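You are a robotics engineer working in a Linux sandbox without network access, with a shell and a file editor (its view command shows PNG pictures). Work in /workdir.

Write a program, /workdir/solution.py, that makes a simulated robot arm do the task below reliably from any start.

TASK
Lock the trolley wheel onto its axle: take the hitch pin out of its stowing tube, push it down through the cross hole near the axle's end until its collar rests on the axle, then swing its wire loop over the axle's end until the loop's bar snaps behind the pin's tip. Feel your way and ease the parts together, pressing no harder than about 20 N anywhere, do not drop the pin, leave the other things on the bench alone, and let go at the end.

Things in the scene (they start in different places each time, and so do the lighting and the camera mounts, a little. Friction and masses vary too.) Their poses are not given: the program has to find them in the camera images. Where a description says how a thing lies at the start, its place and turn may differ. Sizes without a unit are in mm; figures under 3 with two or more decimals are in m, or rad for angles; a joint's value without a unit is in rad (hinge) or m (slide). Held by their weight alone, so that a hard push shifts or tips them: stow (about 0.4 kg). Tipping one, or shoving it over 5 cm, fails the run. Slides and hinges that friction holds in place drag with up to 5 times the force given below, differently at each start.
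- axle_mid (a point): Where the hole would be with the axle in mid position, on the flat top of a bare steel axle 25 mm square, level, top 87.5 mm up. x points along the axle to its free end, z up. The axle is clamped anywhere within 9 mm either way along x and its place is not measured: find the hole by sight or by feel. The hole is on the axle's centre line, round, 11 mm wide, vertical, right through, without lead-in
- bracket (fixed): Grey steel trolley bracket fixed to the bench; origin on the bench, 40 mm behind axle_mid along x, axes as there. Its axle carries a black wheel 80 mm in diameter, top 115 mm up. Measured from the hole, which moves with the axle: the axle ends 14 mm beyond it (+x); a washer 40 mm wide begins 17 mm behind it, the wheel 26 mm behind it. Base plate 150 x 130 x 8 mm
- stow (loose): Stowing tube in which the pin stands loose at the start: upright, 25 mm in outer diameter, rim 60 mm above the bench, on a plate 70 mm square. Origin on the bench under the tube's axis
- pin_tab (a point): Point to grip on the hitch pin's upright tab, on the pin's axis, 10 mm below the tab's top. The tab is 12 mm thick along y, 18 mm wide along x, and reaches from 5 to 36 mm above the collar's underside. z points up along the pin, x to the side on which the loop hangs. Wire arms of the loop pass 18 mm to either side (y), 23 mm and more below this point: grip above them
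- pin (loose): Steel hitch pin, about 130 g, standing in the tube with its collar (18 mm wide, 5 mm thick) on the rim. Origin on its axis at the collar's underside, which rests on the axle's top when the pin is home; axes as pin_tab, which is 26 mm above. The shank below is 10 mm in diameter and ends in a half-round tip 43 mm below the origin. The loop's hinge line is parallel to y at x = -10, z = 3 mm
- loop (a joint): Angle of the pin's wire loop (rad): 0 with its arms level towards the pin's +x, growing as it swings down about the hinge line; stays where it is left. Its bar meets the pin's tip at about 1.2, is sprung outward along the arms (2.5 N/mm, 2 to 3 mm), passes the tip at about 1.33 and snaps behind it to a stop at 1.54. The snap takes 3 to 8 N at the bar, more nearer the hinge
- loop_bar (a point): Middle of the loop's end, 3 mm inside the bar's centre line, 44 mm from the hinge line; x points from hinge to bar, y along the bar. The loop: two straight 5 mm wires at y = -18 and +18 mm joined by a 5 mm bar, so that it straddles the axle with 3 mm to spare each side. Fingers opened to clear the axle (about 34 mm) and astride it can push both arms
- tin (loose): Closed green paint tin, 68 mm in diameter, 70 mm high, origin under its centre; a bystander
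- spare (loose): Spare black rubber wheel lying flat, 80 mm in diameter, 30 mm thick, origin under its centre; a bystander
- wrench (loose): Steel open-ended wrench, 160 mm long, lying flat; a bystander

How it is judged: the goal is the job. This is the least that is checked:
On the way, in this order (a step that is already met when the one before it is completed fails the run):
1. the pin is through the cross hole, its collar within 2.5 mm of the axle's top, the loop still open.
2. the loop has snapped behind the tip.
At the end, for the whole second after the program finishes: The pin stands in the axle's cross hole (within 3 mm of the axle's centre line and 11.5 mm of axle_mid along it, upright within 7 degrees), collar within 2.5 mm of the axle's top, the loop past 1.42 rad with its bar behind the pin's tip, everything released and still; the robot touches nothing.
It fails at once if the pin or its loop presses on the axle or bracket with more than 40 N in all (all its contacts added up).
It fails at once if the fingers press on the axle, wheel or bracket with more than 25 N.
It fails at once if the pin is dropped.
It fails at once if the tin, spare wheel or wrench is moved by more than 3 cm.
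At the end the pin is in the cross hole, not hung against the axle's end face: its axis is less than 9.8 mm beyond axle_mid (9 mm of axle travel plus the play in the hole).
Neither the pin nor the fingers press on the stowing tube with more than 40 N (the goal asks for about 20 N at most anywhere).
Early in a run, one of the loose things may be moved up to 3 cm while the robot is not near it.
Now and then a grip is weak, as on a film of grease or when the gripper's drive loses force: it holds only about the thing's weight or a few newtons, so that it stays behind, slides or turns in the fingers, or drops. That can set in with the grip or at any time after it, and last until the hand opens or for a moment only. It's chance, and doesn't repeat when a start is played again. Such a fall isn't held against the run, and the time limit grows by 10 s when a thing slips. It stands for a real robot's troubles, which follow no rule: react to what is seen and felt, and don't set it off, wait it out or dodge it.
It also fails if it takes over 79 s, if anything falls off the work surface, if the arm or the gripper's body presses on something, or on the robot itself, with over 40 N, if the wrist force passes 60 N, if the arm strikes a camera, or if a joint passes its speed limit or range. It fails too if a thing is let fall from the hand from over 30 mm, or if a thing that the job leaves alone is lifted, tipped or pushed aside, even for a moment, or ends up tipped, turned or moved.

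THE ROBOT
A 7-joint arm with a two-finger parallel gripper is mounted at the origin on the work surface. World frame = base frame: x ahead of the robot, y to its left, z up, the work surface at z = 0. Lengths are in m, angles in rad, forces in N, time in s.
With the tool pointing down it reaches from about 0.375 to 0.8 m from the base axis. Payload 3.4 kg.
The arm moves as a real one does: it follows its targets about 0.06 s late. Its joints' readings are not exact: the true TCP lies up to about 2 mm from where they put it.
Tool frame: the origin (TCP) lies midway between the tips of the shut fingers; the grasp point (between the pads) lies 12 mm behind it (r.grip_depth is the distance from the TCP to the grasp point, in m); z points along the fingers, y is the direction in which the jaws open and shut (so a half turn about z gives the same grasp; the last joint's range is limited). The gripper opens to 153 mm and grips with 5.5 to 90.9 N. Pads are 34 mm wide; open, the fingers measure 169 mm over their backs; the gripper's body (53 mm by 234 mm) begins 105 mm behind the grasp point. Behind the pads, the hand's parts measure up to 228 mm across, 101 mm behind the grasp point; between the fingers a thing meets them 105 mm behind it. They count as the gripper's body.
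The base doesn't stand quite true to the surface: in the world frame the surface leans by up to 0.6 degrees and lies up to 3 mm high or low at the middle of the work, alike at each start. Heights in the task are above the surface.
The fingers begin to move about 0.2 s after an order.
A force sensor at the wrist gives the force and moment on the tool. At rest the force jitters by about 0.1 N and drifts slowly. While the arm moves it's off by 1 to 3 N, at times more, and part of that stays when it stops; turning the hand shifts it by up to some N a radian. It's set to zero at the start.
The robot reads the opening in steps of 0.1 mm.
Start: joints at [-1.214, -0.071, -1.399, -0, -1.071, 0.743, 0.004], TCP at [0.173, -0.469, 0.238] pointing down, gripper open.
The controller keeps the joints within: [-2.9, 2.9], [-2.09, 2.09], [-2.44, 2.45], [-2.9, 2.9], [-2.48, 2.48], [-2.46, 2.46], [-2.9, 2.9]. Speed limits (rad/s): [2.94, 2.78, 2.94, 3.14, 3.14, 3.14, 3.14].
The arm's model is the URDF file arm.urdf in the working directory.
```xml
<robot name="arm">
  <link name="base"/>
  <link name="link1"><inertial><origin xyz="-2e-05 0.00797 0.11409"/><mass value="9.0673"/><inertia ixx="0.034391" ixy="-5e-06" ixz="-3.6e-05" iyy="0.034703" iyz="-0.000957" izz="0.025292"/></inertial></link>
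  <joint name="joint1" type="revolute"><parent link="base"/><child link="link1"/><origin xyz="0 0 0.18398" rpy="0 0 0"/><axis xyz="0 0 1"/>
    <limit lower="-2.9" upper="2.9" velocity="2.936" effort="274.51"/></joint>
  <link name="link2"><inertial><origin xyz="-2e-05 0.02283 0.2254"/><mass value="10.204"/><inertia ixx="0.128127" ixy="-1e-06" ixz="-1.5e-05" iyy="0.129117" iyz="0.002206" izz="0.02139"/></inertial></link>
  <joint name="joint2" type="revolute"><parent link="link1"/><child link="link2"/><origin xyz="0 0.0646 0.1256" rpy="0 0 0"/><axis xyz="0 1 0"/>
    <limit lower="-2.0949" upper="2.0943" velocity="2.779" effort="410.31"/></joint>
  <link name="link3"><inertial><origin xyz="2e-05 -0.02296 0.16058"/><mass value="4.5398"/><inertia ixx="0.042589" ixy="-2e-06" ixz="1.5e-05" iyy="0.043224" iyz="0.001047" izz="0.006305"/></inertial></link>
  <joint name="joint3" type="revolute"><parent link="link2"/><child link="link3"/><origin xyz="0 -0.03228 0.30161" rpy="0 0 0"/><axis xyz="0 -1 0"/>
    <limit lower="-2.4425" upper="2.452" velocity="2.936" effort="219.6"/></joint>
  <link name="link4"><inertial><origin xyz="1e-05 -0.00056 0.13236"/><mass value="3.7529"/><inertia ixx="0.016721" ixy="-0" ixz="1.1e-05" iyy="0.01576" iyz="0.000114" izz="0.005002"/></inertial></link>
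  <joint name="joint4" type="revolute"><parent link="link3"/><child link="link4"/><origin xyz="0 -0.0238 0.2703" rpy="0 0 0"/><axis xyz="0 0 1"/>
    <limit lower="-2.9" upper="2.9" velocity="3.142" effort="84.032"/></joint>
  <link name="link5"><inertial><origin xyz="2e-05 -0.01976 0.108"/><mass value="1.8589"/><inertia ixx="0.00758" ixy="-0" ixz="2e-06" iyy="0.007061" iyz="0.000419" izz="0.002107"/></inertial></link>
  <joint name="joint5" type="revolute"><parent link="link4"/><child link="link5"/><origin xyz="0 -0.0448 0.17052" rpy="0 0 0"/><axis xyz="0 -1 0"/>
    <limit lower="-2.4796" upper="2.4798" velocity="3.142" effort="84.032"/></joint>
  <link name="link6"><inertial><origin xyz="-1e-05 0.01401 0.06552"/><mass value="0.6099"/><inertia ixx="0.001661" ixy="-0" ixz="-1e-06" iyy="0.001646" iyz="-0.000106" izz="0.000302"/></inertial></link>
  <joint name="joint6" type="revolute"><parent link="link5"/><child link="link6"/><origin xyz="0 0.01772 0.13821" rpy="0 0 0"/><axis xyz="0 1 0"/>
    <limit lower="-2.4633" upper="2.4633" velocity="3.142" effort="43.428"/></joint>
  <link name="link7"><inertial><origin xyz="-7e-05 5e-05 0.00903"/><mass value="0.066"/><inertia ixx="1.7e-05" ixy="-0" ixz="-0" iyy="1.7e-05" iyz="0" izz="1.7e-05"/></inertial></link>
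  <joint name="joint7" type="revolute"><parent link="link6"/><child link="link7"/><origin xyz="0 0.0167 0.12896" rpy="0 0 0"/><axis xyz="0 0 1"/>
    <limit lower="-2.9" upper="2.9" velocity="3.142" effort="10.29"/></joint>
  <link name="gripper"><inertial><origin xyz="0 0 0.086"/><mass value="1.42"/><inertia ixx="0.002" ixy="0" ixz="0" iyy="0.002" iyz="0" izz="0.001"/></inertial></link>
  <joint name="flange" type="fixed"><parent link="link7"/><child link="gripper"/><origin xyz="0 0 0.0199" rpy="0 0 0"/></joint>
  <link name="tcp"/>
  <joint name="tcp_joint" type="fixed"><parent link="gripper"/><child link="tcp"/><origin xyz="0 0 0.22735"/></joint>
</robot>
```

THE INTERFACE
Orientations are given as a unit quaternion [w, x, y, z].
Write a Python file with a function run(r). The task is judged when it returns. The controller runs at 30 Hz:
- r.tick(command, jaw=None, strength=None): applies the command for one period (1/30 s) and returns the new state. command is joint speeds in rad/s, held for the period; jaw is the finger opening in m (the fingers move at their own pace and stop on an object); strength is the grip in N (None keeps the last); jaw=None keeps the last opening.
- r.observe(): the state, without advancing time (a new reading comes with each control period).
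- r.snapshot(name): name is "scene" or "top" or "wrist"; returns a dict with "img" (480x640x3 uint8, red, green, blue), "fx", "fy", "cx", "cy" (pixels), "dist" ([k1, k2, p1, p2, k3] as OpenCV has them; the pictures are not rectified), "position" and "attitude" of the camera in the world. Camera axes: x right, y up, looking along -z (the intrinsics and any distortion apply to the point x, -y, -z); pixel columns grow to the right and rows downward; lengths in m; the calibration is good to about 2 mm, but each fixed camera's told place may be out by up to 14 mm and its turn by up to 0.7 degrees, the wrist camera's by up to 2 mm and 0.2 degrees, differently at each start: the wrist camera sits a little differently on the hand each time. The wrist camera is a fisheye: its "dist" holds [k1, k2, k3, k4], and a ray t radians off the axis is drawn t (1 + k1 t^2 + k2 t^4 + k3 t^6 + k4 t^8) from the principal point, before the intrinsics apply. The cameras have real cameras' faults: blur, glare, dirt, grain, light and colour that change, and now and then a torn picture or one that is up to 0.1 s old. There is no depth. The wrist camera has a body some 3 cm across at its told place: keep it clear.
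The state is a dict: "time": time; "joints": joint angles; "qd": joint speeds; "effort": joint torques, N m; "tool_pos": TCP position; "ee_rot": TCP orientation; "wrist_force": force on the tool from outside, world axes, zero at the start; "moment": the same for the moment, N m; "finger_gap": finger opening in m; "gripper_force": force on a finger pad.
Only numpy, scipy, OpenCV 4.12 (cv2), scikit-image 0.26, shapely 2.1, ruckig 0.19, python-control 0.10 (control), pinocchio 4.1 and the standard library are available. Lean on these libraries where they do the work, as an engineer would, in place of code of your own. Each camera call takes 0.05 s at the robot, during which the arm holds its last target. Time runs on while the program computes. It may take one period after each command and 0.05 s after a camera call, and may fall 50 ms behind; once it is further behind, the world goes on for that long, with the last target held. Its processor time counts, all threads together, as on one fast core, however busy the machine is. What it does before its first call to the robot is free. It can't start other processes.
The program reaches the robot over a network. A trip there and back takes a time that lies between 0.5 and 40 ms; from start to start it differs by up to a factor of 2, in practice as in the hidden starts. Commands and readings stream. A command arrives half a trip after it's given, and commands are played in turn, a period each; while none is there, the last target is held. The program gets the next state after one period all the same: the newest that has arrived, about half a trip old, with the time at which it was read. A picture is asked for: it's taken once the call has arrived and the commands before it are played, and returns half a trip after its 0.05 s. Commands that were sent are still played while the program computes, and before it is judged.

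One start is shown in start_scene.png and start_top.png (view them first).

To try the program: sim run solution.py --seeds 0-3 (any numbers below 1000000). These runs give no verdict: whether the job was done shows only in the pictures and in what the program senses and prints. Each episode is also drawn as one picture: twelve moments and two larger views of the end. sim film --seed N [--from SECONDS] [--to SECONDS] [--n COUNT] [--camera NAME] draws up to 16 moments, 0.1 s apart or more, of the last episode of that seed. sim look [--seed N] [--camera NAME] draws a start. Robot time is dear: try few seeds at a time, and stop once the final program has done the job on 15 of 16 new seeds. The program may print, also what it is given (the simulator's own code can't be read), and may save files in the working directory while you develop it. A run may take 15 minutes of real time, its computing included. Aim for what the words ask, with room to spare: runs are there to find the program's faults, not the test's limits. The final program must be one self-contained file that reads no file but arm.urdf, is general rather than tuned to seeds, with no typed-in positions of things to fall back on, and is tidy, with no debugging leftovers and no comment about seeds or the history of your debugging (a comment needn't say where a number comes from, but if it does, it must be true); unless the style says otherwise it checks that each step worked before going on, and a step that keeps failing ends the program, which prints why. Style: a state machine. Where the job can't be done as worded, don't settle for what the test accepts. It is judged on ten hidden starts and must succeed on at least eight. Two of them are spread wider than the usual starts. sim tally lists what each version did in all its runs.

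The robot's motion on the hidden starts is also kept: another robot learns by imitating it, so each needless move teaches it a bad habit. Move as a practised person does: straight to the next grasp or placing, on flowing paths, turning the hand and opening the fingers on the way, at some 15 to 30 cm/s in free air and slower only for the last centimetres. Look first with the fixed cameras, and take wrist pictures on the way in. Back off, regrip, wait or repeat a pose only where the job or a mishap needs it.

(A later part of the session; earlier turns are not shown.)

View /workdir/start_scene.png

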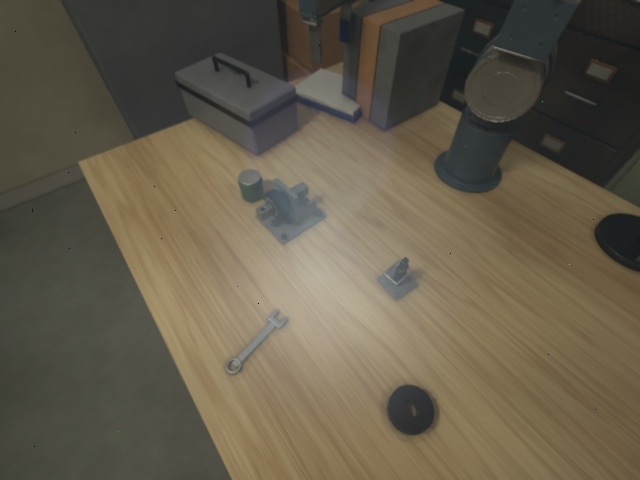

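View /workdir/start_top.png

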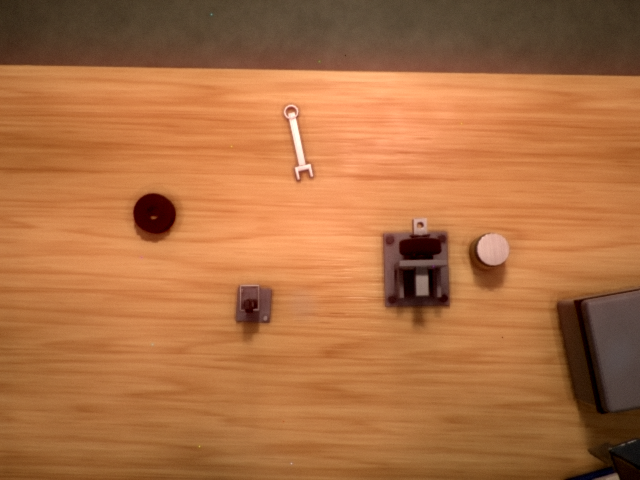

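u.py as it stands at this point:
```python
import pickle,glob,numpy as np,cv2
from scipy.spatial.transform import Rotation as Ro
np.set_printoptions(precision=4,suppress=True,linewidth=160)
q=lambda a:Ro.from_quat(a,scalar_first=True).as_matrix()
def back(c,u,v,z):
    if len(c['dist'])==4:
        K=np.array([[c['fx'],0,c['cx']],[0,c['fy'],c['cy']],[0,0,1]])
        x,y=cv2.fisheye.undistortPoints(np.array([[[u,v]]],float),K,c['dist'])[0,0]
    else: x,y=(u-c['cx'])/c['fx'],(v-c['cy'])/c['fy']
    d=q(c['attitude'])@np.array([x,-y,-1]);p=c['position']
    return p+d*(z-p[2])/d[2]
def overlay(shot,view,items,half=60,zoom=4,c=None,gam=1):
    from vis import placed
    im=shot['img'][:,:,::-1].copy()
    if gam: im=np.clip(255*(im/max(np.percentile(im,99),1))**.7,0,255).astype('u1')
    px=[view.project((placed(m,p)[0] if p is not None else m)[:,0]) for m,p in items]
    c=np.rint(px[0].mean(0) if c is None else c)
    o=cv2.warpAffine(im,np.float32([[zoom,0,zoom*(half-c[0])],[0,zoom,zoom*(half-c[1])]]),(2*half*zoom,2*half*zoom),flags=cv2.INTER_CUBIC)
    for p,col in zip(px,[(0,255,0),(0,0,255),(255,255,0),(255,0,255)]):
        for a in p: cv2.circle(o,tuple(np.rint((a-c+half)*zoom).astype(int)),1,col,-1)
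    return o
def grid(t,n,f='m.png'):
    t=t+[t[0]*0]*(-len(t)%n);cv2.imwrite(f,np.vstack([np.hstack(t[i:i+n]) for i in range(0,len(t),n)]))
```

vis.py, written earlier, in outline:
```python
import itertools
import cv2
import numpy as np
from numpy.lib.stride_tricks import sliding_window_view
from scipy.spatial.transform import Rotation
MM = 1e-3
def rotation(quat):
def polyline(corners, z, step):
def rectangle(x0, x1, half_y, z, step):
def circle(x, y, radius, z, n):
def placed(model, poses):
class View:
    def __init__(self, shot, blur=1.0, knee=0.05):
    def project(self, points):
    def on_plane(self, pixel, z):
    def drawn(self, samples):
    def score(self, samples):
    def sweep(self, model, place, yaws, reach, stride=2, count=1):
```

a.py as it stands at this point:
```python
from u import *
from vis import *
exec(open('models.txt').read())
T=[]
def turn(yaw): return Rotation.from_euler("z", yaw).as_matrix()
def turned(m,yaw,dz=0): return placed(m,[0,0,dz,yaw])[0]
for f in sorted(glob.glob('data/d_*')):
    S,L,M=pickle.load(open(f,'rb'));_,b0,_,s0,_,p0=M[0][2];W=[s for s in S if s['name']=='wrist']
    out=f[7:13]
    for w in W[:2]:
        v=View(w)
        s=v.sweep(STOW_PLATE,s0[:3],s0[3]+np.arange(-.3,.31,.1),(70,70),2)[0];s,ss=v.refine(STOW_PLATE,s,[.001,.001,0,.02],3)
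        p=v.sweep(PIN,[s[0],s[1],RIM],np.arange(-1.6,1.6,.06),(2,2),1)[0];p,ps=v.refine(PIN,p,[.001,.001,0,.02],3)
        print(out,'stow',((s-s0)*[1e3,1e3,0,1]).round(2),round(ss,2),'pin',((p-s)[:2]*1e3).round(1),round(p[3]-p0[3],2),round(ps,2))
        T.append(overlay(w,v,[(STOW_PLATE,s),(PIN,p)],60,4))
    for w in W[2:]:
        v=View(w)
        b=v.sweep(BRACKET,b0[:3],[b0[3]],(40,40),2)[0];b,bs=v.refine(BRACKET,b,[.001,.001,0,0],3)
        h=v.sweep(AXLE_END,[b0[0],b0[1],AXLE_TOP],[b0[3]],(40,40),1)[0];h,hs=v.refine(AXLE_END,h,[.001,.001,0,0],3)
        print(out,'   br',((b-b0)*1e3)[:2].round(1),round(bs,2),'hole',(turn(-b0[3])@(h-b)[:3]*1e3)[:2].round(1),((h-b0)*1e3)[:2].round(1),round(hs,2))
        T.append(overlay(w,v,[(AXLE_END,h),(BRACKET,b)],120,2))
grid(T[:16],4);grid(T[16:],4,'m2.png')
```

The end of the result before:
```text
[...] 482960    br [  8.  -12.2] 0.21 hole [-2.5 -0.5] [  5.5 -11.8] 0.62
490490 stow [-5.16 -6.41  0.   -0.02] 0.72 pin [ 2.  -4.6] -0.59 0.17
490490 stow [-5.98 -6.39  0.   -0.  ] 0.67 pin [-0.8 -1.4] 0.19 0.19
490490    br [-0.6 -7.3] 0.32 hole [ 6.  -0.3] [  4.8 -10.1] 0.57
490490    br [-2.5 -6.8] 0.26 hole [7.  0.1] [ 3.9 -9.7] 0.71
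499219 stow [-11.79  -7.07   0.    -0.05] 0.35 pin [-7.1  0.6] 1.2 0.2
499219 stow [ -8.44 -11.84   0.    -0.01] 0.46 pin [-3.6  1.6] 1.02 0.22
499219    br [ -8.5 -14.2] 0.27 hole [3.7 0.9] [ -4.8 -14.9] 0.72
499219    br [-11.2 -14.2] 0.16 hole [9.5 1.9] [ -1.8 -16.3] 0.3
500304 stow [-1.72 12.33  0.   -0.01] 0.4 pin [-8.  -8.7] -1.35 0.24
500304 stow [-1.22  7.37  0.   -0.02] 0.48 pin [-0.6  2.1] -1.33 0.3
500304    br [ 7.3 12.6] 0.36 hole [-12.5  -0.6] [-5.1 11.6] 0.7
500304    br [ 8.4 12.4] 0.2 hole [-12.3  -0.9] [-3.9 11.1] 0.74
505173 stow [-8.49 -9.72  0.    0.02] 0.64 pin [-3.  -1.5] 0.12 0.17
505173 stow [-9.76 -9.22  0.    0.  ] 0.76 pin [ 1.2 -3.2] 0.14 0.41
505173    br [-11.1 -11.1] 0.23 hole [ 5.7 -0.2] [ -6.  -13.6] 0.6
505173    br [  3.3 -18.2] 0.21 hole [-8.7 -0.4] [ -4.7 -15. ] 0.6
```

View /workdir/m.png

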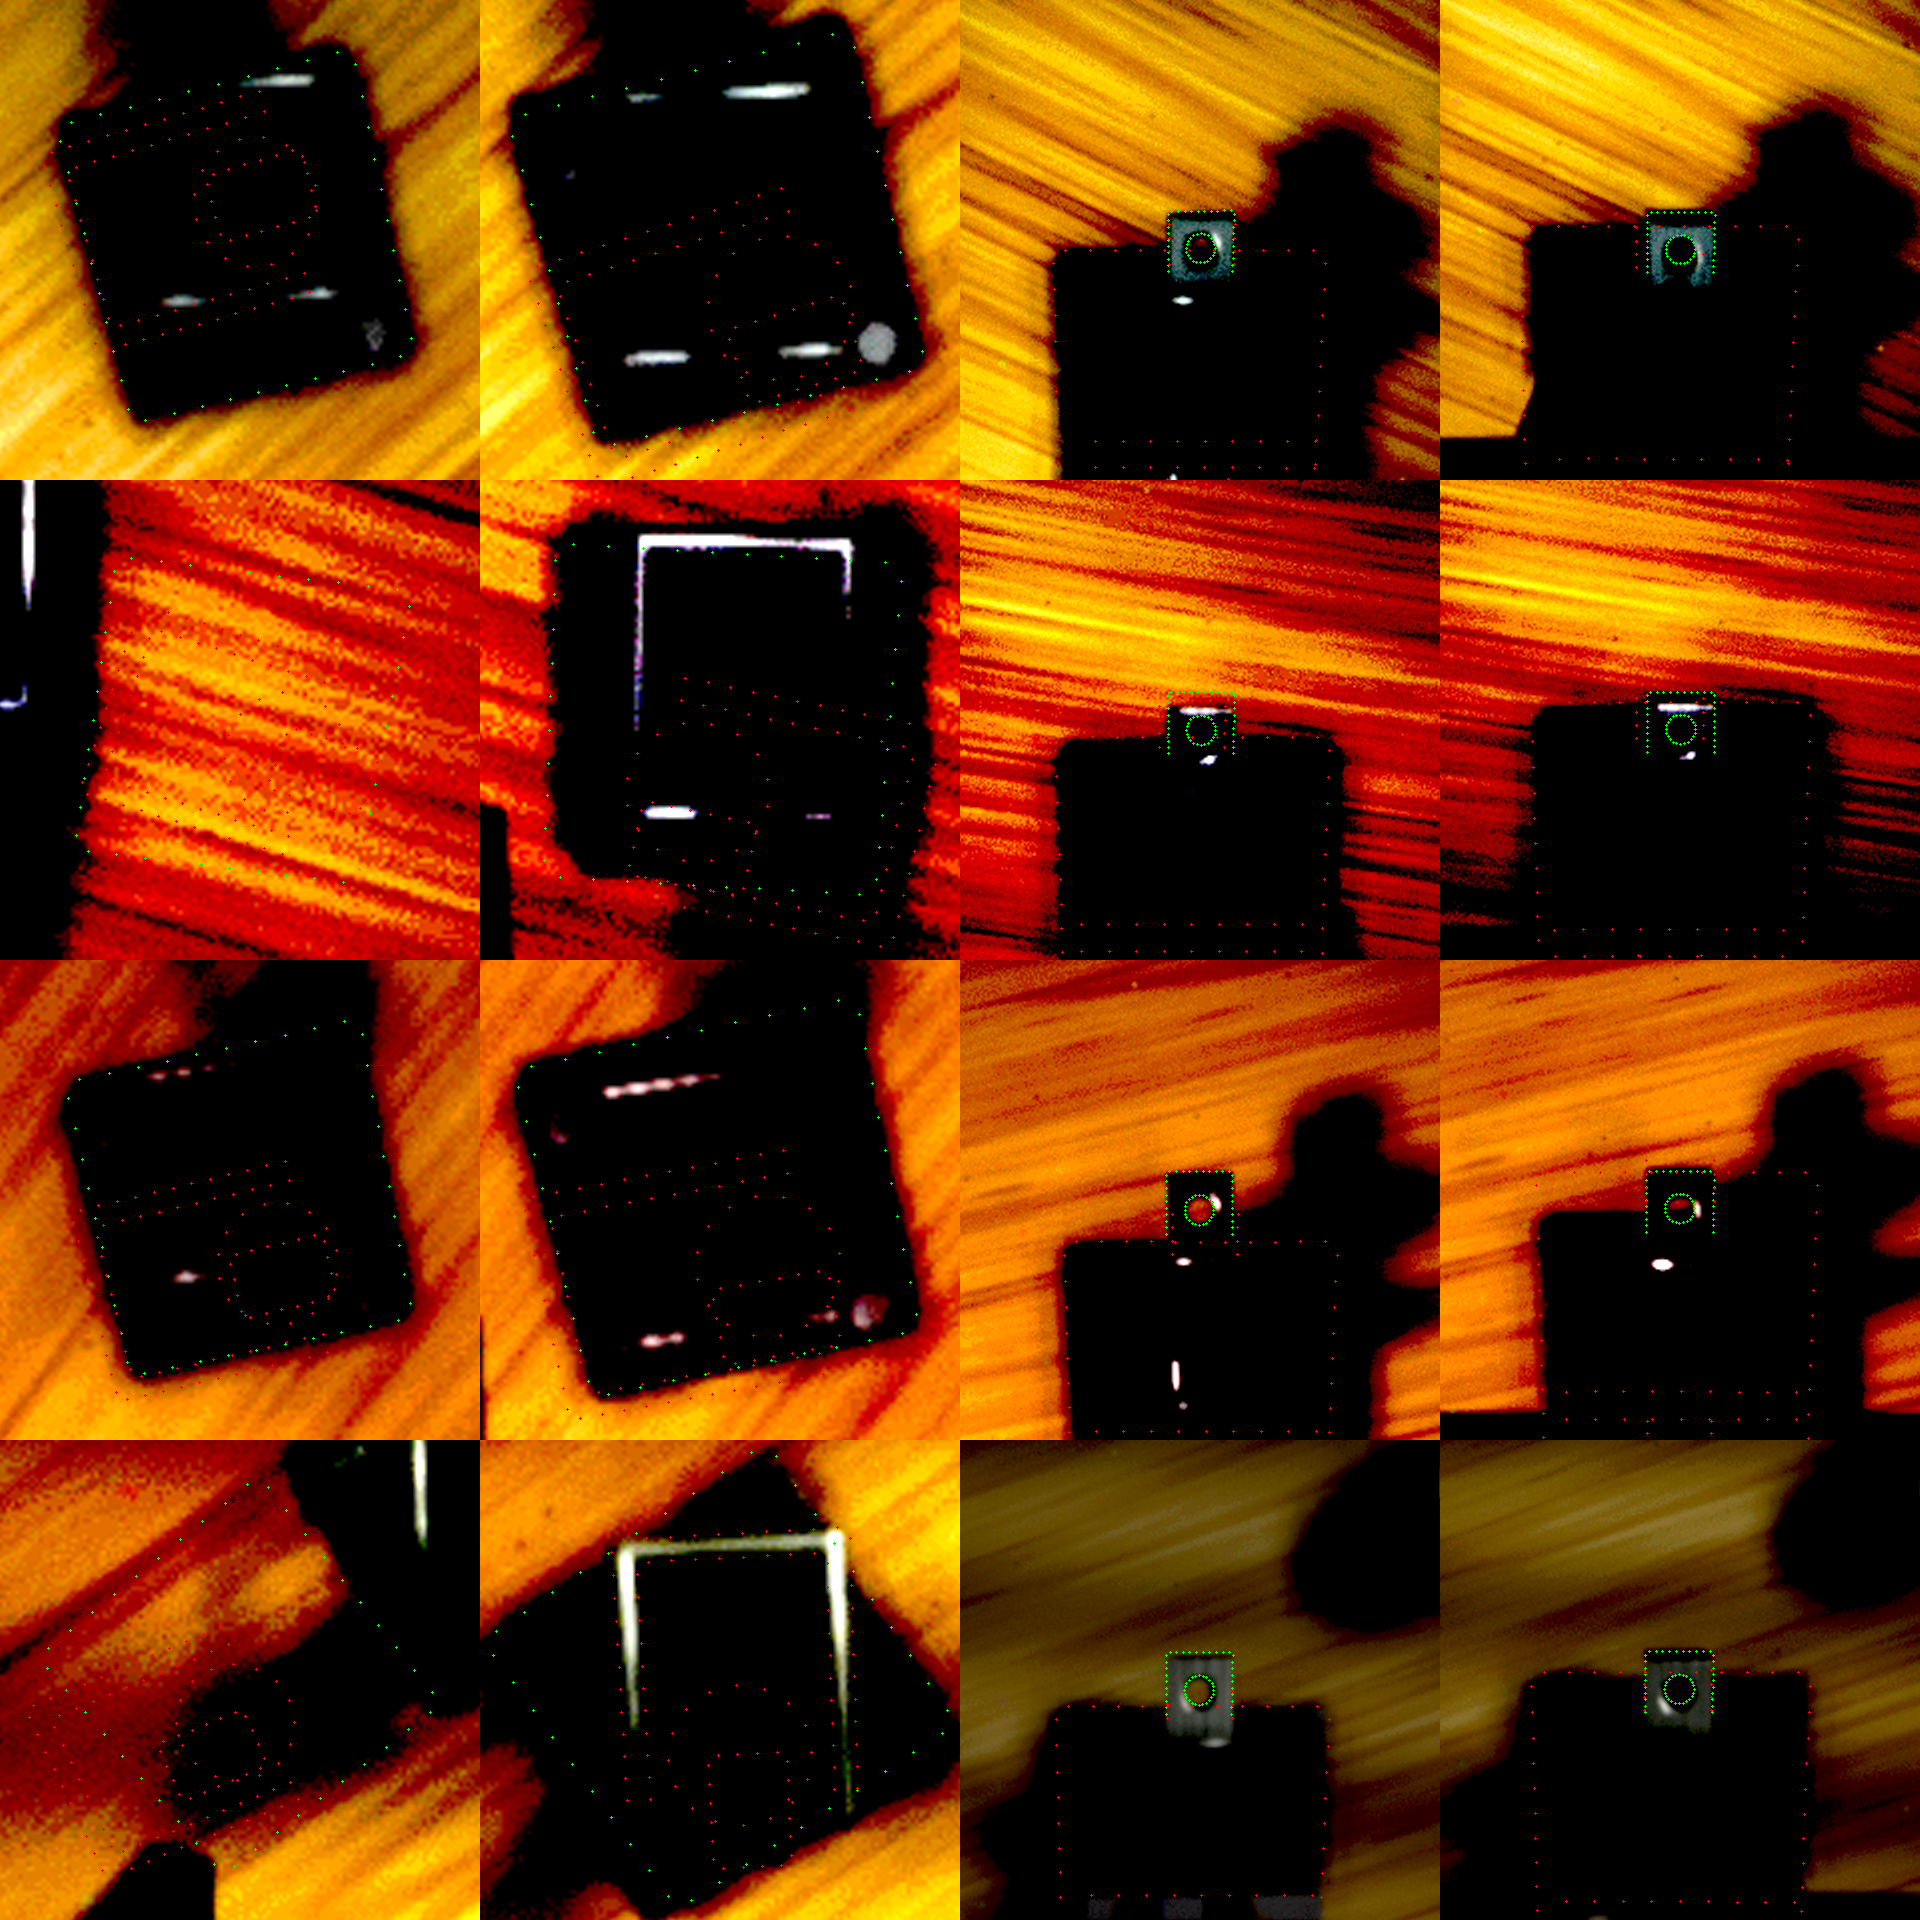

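```bash
cd /workdir; cat > vis.py <<'E'
"""Lock a trolley wheel onto its axle with a hitch pin.

A state machine (class Job): survey the bench with the fixed cameras, reach for the pin, grip it,
carry it to the axle, feel it into the cross hole, push it home, swing its loop shut and leave.
Parts are found by fitting outline models to the pictures. All contact is guided by the wrist force.
"""
import itertools
from collections import Counter, deque

import cv2
import numpy as np
import pinocchio
from numpy.lib.stride_tricks import sliding_window_view
from scipy.spatial.transform import Rotation

cv2.setNumThreads(1)

MM = 1e-3
DT = 1 / 30

RIM = 60 * MM                   # height of the stowing tube's rim
AXLE_TOP = 87.5 * MM
SHANK = 43 * MM                 # from the collar's underside down to the pin's tip
TAB = 12 * MM                   # thickness of the tab
GRIP_HEIGHT = 14.5 * MM         # fingertips above the collar's underside, with the pads on the tab
HINGE = np.array([-10, 3]) * MM  # the loop's hinge line in the pin's x and z
WIRE = 2.5 * MM                 # radius of the loop's wire
PAD = 17 * MM                   # half the width of a finger


def rotation(quat):
    return Rotation.from_quat(quat, scalar_first=True).as_matrix()


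def turn(yaw):
    return Rotation.from_euler("z", yaw).as_matrix()


# ---------------------------------------------------------------- models of the parts
# A model is an array of samples. Each has a point, a tangent, and the weights with which an edge
# along that tangent and the colour of wood count there. Shapes are written in mm.

def line(corners, step):
    rows = []
    for a, b in itertools.pairwise(np.array(corners, float)):
        length = np.linalg.norm(b - a)
        n = max(1, round(length / step))
        rows += [[(a + (b - a) * (i + 0.5) / n) * MM, (b - a) / length] for i in range(n)]
    return rows


def rectangle(x0, x1, y, z, step):
    return line([(x0, -y, z), (x1, -y, z), (x1, y, z), (x0, y, z), (x0, -y, z)], step)


def square(half, z, step):
    return rectangle(-half, half, half, z, step)


def prongs(x0, x1, y, z, step):
    """Three sides of a rectangle, open at x0."""
    return line([(x0, -y, z), (x1, -y, z), (x1, y, z), (x0, y, z)], step)


def mirrored(corners, step):
    return line(corners, step) + line(np.array(corners) * [1, -1, 1], step)


def circle(radius, z, n):
    return [[np.array([radius * np.cos(a), radius * np.sin(a), z]) * MM, [-np.sin(a), np.cos(a), 0]]
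            for a in np.arange(n) * 2 * np.pi / n]


def weighed(shape, edge=0.0, wood=0.0):
    return np.array([[*row, np.array([edge, wood, 0]) / len(shape)] for row in shape])


def placed(model, poses):
    """The model's samples at each of the poses (x, y, z, yaw)."""
    poses = np.atleast_2d(poses)
    turns = Rotation.from_euler("z", poses[:, 3:4]).as_matrix()
    out = (model.reshape(-1, 3) @ turns.transpose(0, 2, 1)).reshape(len(poses), -1, 3, 3)
    out[:, :, 0] += poses[:, None, :3]
    out[:, :, 2] = model[:, 2]
    return out


# The bracket's models have their origin on the bench under the middle of its base plate.
AXLE_MID = 85 * MM
BASE_PLATE = weighed(rectangle(-75, 75, 65, 8, 12), edge=1)
BRACKET = weighed(rectangle(-75, 75, 65, 8, 12) + rectangle(3, 13, 45, 120, 10)
                  + mirrored([(72, 12.5, 87.5), (92, 12.5, 87.5)], 5)
                  + mirrored([(-10, 12.5, 87.5), (-35, 12.5, 87.5)], 5), edge=1)
BRACKET_FRONT = np.concatenate([weighed(prongs(10, 73, 63, 8, 10), wood=-0.15),
                                weighed(prongs(10, 80, 70, 8, 10), wood=0.15),
                                weighed(prongs(10, 75, 65, 8, 10), edge=0.3)])
AXLE_END = weighed(circle(5.5, 0, 24) + prongs(-8, 14, 12.5, 0, 2.5), edge=1)
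AXLE_SHAPE = np.concatenate([AXLE_END, weighed(prongs(-8, 12, 10.5, 0, 4), wood=-0.2)])

STOW_PLATE = weighed(square(35, 5, 7), edge=1)
STOW_SHAPE = np.concatenate([weighed(square(35, 5, 7), edge=0.3), weighed(square(33, 5, 9), wood=-0.35),
                             weighed(square(22, 5, 15), wood=-0.1),
                             weighed(square(38, 5, 9) + square(42, 5, 10), wood=0.35)])

WIRES = [row for side in (-1.7, 1.7) for row in prongs(-8, 37 + side, 18 + side, 3, 4)
         + mirrored([(-10 + side, 9, 3), (-10 + side, 18, 3)], 3)]
LOOP = weighed(WIRES, edge=1)
PIN = weighed(WIRES + rectangle(-9, 9, 6, 36, 3) + circle(12.5, 0, 12), edge=1)


# ---------------------------------------------------------------- vision

ALL_COLOURS = np.float32([[0.33, 0.34, 0.33], [1, 0, -1], [-0.5, 1, -0.5]])
BLUE_ONLY = np.float32([[0, 0, 1]])     # steel shows in blue even where the picture is nearly black


class View:
    """One picture, with its camera model and maps of directed edges and of the colour of wood."""

    def __init__(self, shot, colours=ALL_COLOURS):
        self.position = np.array(shot["position"])
        self.axes = rotation(shot["attitude"]) * [1, -1, -1]
        self.matrix = np.array([[shot["fx"], 0, shot["cx"]], [0, shot["fy"], shot["cy"]], [0, 0, 1]])
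        self.dist = np.array(shot["dist"], float)
        self.fisheye = len(self.dist) == 4

        img = cv2.medianBlur(shot["img"], 3)
        floor = 0.15 * img[:340:8, ::8].mean() + 2
        log = cv2.LUT(img, np.log(np.arange(256) + floor).astype(np.float32))
        log = cv2.GaussianBlur(cv2.transform(log, colours), (0, 0), 1.0)
        gx, gy = (cv2.Sobel(log, -1, *order, scale=1 / 8) for order in ((1, 0), (0, 1)))
        total = np.ones((1, len(colours)), np.float32)
        xx, yy, xy = (cv2.transform(p, total) for p in (gx * gx, gy * gy, gx * gy))
        size = np.sqrt(xx + yy) + 1e-6
        gain = 1 / (size * (size + 0.05))

        red, blue = img[..., 0].astype(np.float32), img[..., 2].astype(np.float32)
        warmth = (red - blue) / (red + blue + 2)
        usual = max(float(np.percentile(warmth[:340:8, ::8], 65)), 0.05)
        wood = cv2.GaussianBlur(np.clip(4 * warmth / usual - 2, -1, 1), (0, 0), 1.0)
        self.maps = cv2.merge([(yy - xx) * gain, -2 * xy * gain, wood])

    def project(self, points):
        seen = (points - self.position) @ self.axes
        flat = seen[..., :2] / seen[..., 2:]
        if self.fisheye:
            return cv2.fisheye.distortPoints(flat.reshape(1, -1, 2), self.matrix, self.dist).reshape(flat.shape)
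        r2 = (flat ** 2).sum(-1, keepdims=True)
        return flat * (1 + self.dist[0] * r2 + self.dist[1] * r2 ** 2) * self.matrix.diagonal()[:2] + self.matrix[:2, 2]

    def on_plane(self, pixel, z):
        undistort = cv2.fisheye.undistortPoints if self.fisheye else cv2.undistortPoints
        ray = self.axes @ [*undistort(np.array([[pixel]], float), self.matrix, self.dist)[0, 0], 1]
        return self.position + ray * (z - self.position[2]) / ray[2]

    def hide(self, corners):
        """Ignore what the convex body with these corners covers."""
        cv2.fillConvexPoly(self.maps, cv2.convexHull(np.rint(self.project(corners)).astype(np.int32)), (0, 0, 0))

    def drawn(self, samples):
        """The samples' pixels, and their weights for the three maps."""
        pixels = self.project(samples[..., 0, :])
        along = self.project(samples[..., 0, :] + MM * samples[..., 1, :]) - pixels
        angle = 2 * np.arctan2(along[..., 1], along[..., 0])
        edge, wood = samples[..., 2, 0], samples[..., 2, 1]
        return np.float32(pixels), np.float32(np.stack([edge * np.cos(angle), edge * np.sin(angle), wood], -1))

    def score(self, model, poses):
        pixels, weights = self.drawn(placed(model, poses))
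        return (cv2.remap(self.maps, pixels, None, cv2.INTER_LINEAR) * weights).sum((1, 2))

    def sweep(self, model, place, yaws, reach, stride=2):
        """Scores of the model at each yaw and each shift in the picture up to `reach` (columns, rows)."""
        nx, ny = (int(np.ceil(n / stride)) for n in reach)
        pixels, weights = self.drawn(placed(model, [[*place[:3], yaw] for yaw in yaws]))
        cells = np.rint(pixels / stride).astype(int)
        low = cells.min((0, 1))
        span = cells.max((0, 1)) - low + [2 * nx + 1, 2 * ny + 1]
        move = np.float32([[stride, 0, stride * (low[0] - nx)], [0, stride, stride * (low[1] - ny)]])
        smooth = cv2.GaussianBlur(self.maps, (0, 0), 0.4 * stride)
        crop = cv2.warpAffine(smooth, move, tuple(span), flags=cv2.WARP_INVERSE_MAP | cv2.INTER_NEAREST)
        windows = sliding_window_view(np.array(cv2.split(crop)), (2 * ny + 1, 2 * nx + 1), (1, 2))
        scores = []
        for cell, weight in zip(cells - low, weights):
            sample, layer = np.nonzero(weight)
            scores.append(np.tensordot(weight[sample, layer], windows[layer, cell[sample, 1], cell[sample, 0]], 1))
        return np.array(scores)

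    def search(self, model, place, yaws, reach, stride=2, count=1):
        """The best few separate poses of a sweep."""
        scores = self.sweep(model, place, yaws, reach, stride)
        best = scores.max(0)
        anchor = place[:3] + np.array([0, 0, model[:, 0, 2].mean()])
        poses = []
        for _ in range(count):
            column, row = cv2.minMaxLoc(best)[3]
            shift = stride * (np.array([column, row]) - np.array(best.shape[::-1]) // 2)
            spot = self.on_plane(self.project(anchor) + shift, anchor[2])
            poses.append(np.array([*spot[:2], place[2], yaws[scores[:, row, column].argmax()]]))
            cv2.circle(best, (column, row), 12 // stride, -1e3, -1)
        return poses

    def refine(self, model, pose, steps, rounds=3, leash=np.inf):
        """Climb to the best pose near by with halving steps. Straying by `leash` costs 0.1 of score."""
        moves = np.array(list(itertools.product(*[(0, -s, s) if s else (0,) for s in steps])))
        start = pose
        for _ in range(5 * rounds):
            poses = pose + moves
            scores = self.score(model, poses)
            best = np.argmax(scores - 0.1 * (((poses - start)[:, :2] / leash) ** 2).sum(1))
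            pose = poses[best]
            if best == 0:
                moves, rounds = moves / 2, rounds - 1
                if not rounds:
                    break
        return pose, float(scores[best])


BENCH_MIDDLE, BENCH_REACH = np.array([0.54, 0, 0]), (210, 135)      # what the top picture is searched for
LOOP_YAWS = np.arange(-2.0, 2.01, 0.08)


def find_bracket(top):
    """The bracket's pose, how far its hole lies from its origin, and the score."""
    plates = top.search(BASE_PLATE, BENCH_MIDDLE, np.arange(0, np.pi, 0.13), BENCH_REACH, 3, count=2)
    pose, score = max((top.refine(BRACKET, plate - [0, 0, 0, flip], (3 * MM, 3 * MM, 0, 0.03))
                       for plate in plates for flip in (0, np.pi)), key=lambda fit: fit[1])
    offsets = AXLE_MID + np.arange(-10, 10.1, 0.5) * MM
    return pose, offsets[top.score(AXLE_END, [hole_of(pose, d) for d in offsets]).argmax()], score


def hole_of(bracket, offset):
    return bracket + np.array([*turn(bracket[3]) @ [offset, 0, AXLE_TOP], 0])


def find_stow(top, scene, bracket):
    """The stow's pose, a score for each heading of the pin's loop, and the stow's score."""
    found = []
    for guess in top.search(STOW_PLATE, BENCH_MIDDLE, np.arange(0, np.pi / 2, 0.16), BENCH_REACH, count=10):
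        if np.linalg.norm((guess - bracket)[:2]) > 0.09:
            pose, score = top.refine(STOW_PLATE, guess, (2 * MM, 2 * MM, 0, 0.06), rounds=2)
            roundness = top.score(STOW_PLATE, pose + [0, 0, 0, np.pi / 4])[0]
            found.append((score - max(roundness, 0), pose))
    score, pose = max(found, key=lambda fit: fit[0], default=(0, bracket))
    in_scene = scene.search(STOW_PLATE, pose, [pose[3]], (24, 24), 1)[0]
    headings = sum(view.sweep(LOOP, plate + [0, 0, RIM, 0], LOOP_YAWS, (1, 1), 1).max((1, 2))
                   for view, plate in ((top, pose), (scene, in_scene)))
    return pose, headings, score
E
cat > a.py <<'E'
from u import *
from vis import *
import time
T=[]
for f in sorted(glob.glob('data/s_*')):
    d=pickle.load(open(f,'rb'));t=time.time();v=View(d['top']);sc=View(d['scene'])
    b,off,bs=find_bracket(v);t1=time.time();s,hd,ss=find_stow(v,sc,b);t2=time.time();y=LOOP_YAWS[hd.argmax()]
    s2,s2s=sc.refine(STOW_PLATE,sc.search(STOW_PLATE, s, [s[3]], (24, 24), 1)[0],[.001,.001,0,0])
    print(f[7:13],b,round(off*1e3-85,1),round(bs,2),s,round(ss,2),'yaw',round(y,2),round(hd.max(),2),round(hd[abs(LOOP_YAWS-y)>.4].max(),2),((s2-s)[:2]*1e3).round(),round(s2s,2),np.diff([t,t1,t2]).round(2))
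    T+=[overlay(d['top'],v,[(AXLE_END,hole_of(b,off))],18,6),overlay(d['top'],v,[(LOOP,[*s[:2],RIM,y])],27,4),overlay(d['scene'],sc,[(LOOP,[*s2[:2],RIM,y]),(STOW_PLATE,s2)],27,4)]
grid(T,9)
E
OMP_NUM_THREADS=1 python a.py
```

View /workdir/m.png

```text
458169 [ 0.3394 -0.1749  0.     -0.2741] 2.5 0.68 [0.5355 0.1671 0.     0.13  ] 0.53 yaw -0.16 0.8 0.32 [-8. 11.] 0.48 [0.1  0.03]
463473 [ 0.4793 -0.0811  0.      0.445 ] -2.5 0.69 [0.624  0.1978 0.     1.12  ] 0.63 yaw -0.48 0.6 0.54 [ 20. -14.] 0.51 [0.07 0.03]
466169 [ 0.6159  0.1581  0.     -0.4191] 9.0 0.61 [ 0.456  -0.1405  0.      1.34  ] 0.54 yaw -0.24 0.52 0.35 [ 2. -8.] 0.47 [0.05 0.04]
466664 [ 0.3708 -0.0634  0.      0.16  ] -1.5 0.67 [0.5219 0.1336 0.     0.26  ] 0.43 yaw 0.24 0.88 0.41 [-11.  14.] 0.42 [0.06 0.05]
470314 [ 0.3547  0.1227  0.     -0.4641] -5.0 0.51 [ 0.5669 -0.1726  0.      0.74  ] 0.54 yaw -1.6 0.32 0.29 [14. -3.] 0.5 [0.08 0.03]
472711 [ 0.549  -0.266   0.     -0.1516] 10.0 0.53 [0.4181 0.1784 0.     0.67  ] 0.58 yaw 0.16 0.49 0.41 [22. 25.] 0.44 [0.06 0.03]
477516 [ 0.4133 -0.2067  0.     -0.2291] 7.5 0.66 [0.5995 0.0442 0.     0.89  ] 0.62 yaw 0.48 0.39 0.37 [ 5. -2.] 0.49 [0.06 0.03]
479508 [ 0.3963  0.1303  0.     -0.4491] -6.0 0.71 [ 0.6003 -0.2195  0.      1.5   ] 0.6 yaw 0.24 0.43 0.29 [-3.  7.] 0.51 [0.07 0.03]
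482006 [ 0.5093  0.2302  0.     -0.4116] 1.0 0.63 [ 0.4486 -0.1947  0.      1.25  ] 0.55 yaw -0.48 0.53 0.38 [-8. 24.] 0.5 [0.07 0.03]
482960 [ 0.5258 -0.2071  0.     -0.3341] 1.5 0.69 [0.4306 0.2543 0.     1.47  ] 0.61 yaw -0.48 0.73 0.38 [ 5. -5.] 0.4 [0.06 0.03]
483112 [ 0.5052 -0.0433  0.      0.26  ] 10.0 0.59 [0.4738 0.0976 0.     0.45  ] 0.53 yaw -0.08 0.55 0.26 [-18.   2.] 0.49 [0.06 0.03]
489313 [ 0.5313  0.2455  0.     -0.3966] -1.0 0.72 [ 0.5961 -0.0375  0.      0.22  ] 0.57 yaw -0.32 0.76 0.34 [-2. 17.] 0.52 [0.06 0.03]
490490 [ 0.558  -0.0246  0.     -0.4266] 9.0 0.58 [0.5267 0.136  0.     0.35  ] 0.56 yaw 0.72 0.6 0.38 [4. 4.] 0.45 [0.06 0.03]
490779 [ 0.5083  0.1007  0.     -0.5041] 5.0 0.59 [ 0.5305 -0.1912  0.      0.22  ] 0.55 yaw 0.64 0.66 0.35 [-17.  -6.] 0.44 [0.09 0.05]
494100 [ 0.4661 -0.2081  0.      0.085 ] 7.0 0.7 [0.531  0.0797 0.     0.8   ] 0.52 yaw -0.8 0.59 0.42 [ 2. 14.] 0.51 [0.09 0.06]
497617 [ 0.5501 -0.0393  0.      0.3675] 1.5 0.7 [0.6507 0.2009 0.     0.67  ] 0.53 yaw 0.8 0.51 0.4 [ 3. -0.] 0.45 [0.06 0.04]
499219 [ 0.5727  0.1788  0.     -0.4116] 8.5 0.64 [ 0.4699 -0.0207  0.      1.06  ] 0.63 yaw 0.08 0.49 0.3 [-13. -17.] 0.52 [0.11 0.05]
499419 [0.3635 0.1285 0.     0.2825] 6.0 0.65 [ 0.4901 -0.2414  0.      1.09  ] 0.61 yaw -0.72 0.5 0.28 [13.  5.] 0.4 [0.07 0.03]
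500304 [ 0.5281 -0.2661  0.      0.03  ] -5.0 0.68 [0.5233 0.1734 0.     0.74  ] 0.63 yaw 0.48 0.65 0.39 [3. 4.] 0.48 [0.08 0.04]
500985 [ 0.4326  0.169   0.     -0.1366] 6.0 0.64 [ 0.4408 -0.0186  0.      0.38  ] 0.6 yaw 0.0 0.55 0.36 [27. -9.] 0.42 [0.07 0.05]
501196 [ 0.4616  0.1368  0.     -0.1141] 7.5 0.63 [ 0.5222 -0.1561  0.      0.13  ] 0.61 yaw -0.32 0.49 0.31 [14. 11.] 0.45 [0.08 0.04]
501881 [ 0.4561 -0.192   0.     -0.2441] 7.0 0.66 [0.5828 0.232  0.     1.18  ] 0.56 yaw -0.8 0.67 0.4 [-19.  -6.] 0.52 [0.06 0.03]
505115 [ 0.6097  0.1584  0.     -0.3591] 7.5 0.59 [ 0.563  -0.2485  0.      0.06  ] 0.67 yaw 0.48 0.43 0.4 [ 5. 12.] 0.48 [0.07 0.05]
505173 [ 0.3922 -0.0146  0.     -0.4341] 4.5 0.7 [0.5569 0.1978 0.     1.28  ] 0.65 yaw -0.4 0.8 0.49 [-16.  -6.] 0.51 [0.06 0.03]
```

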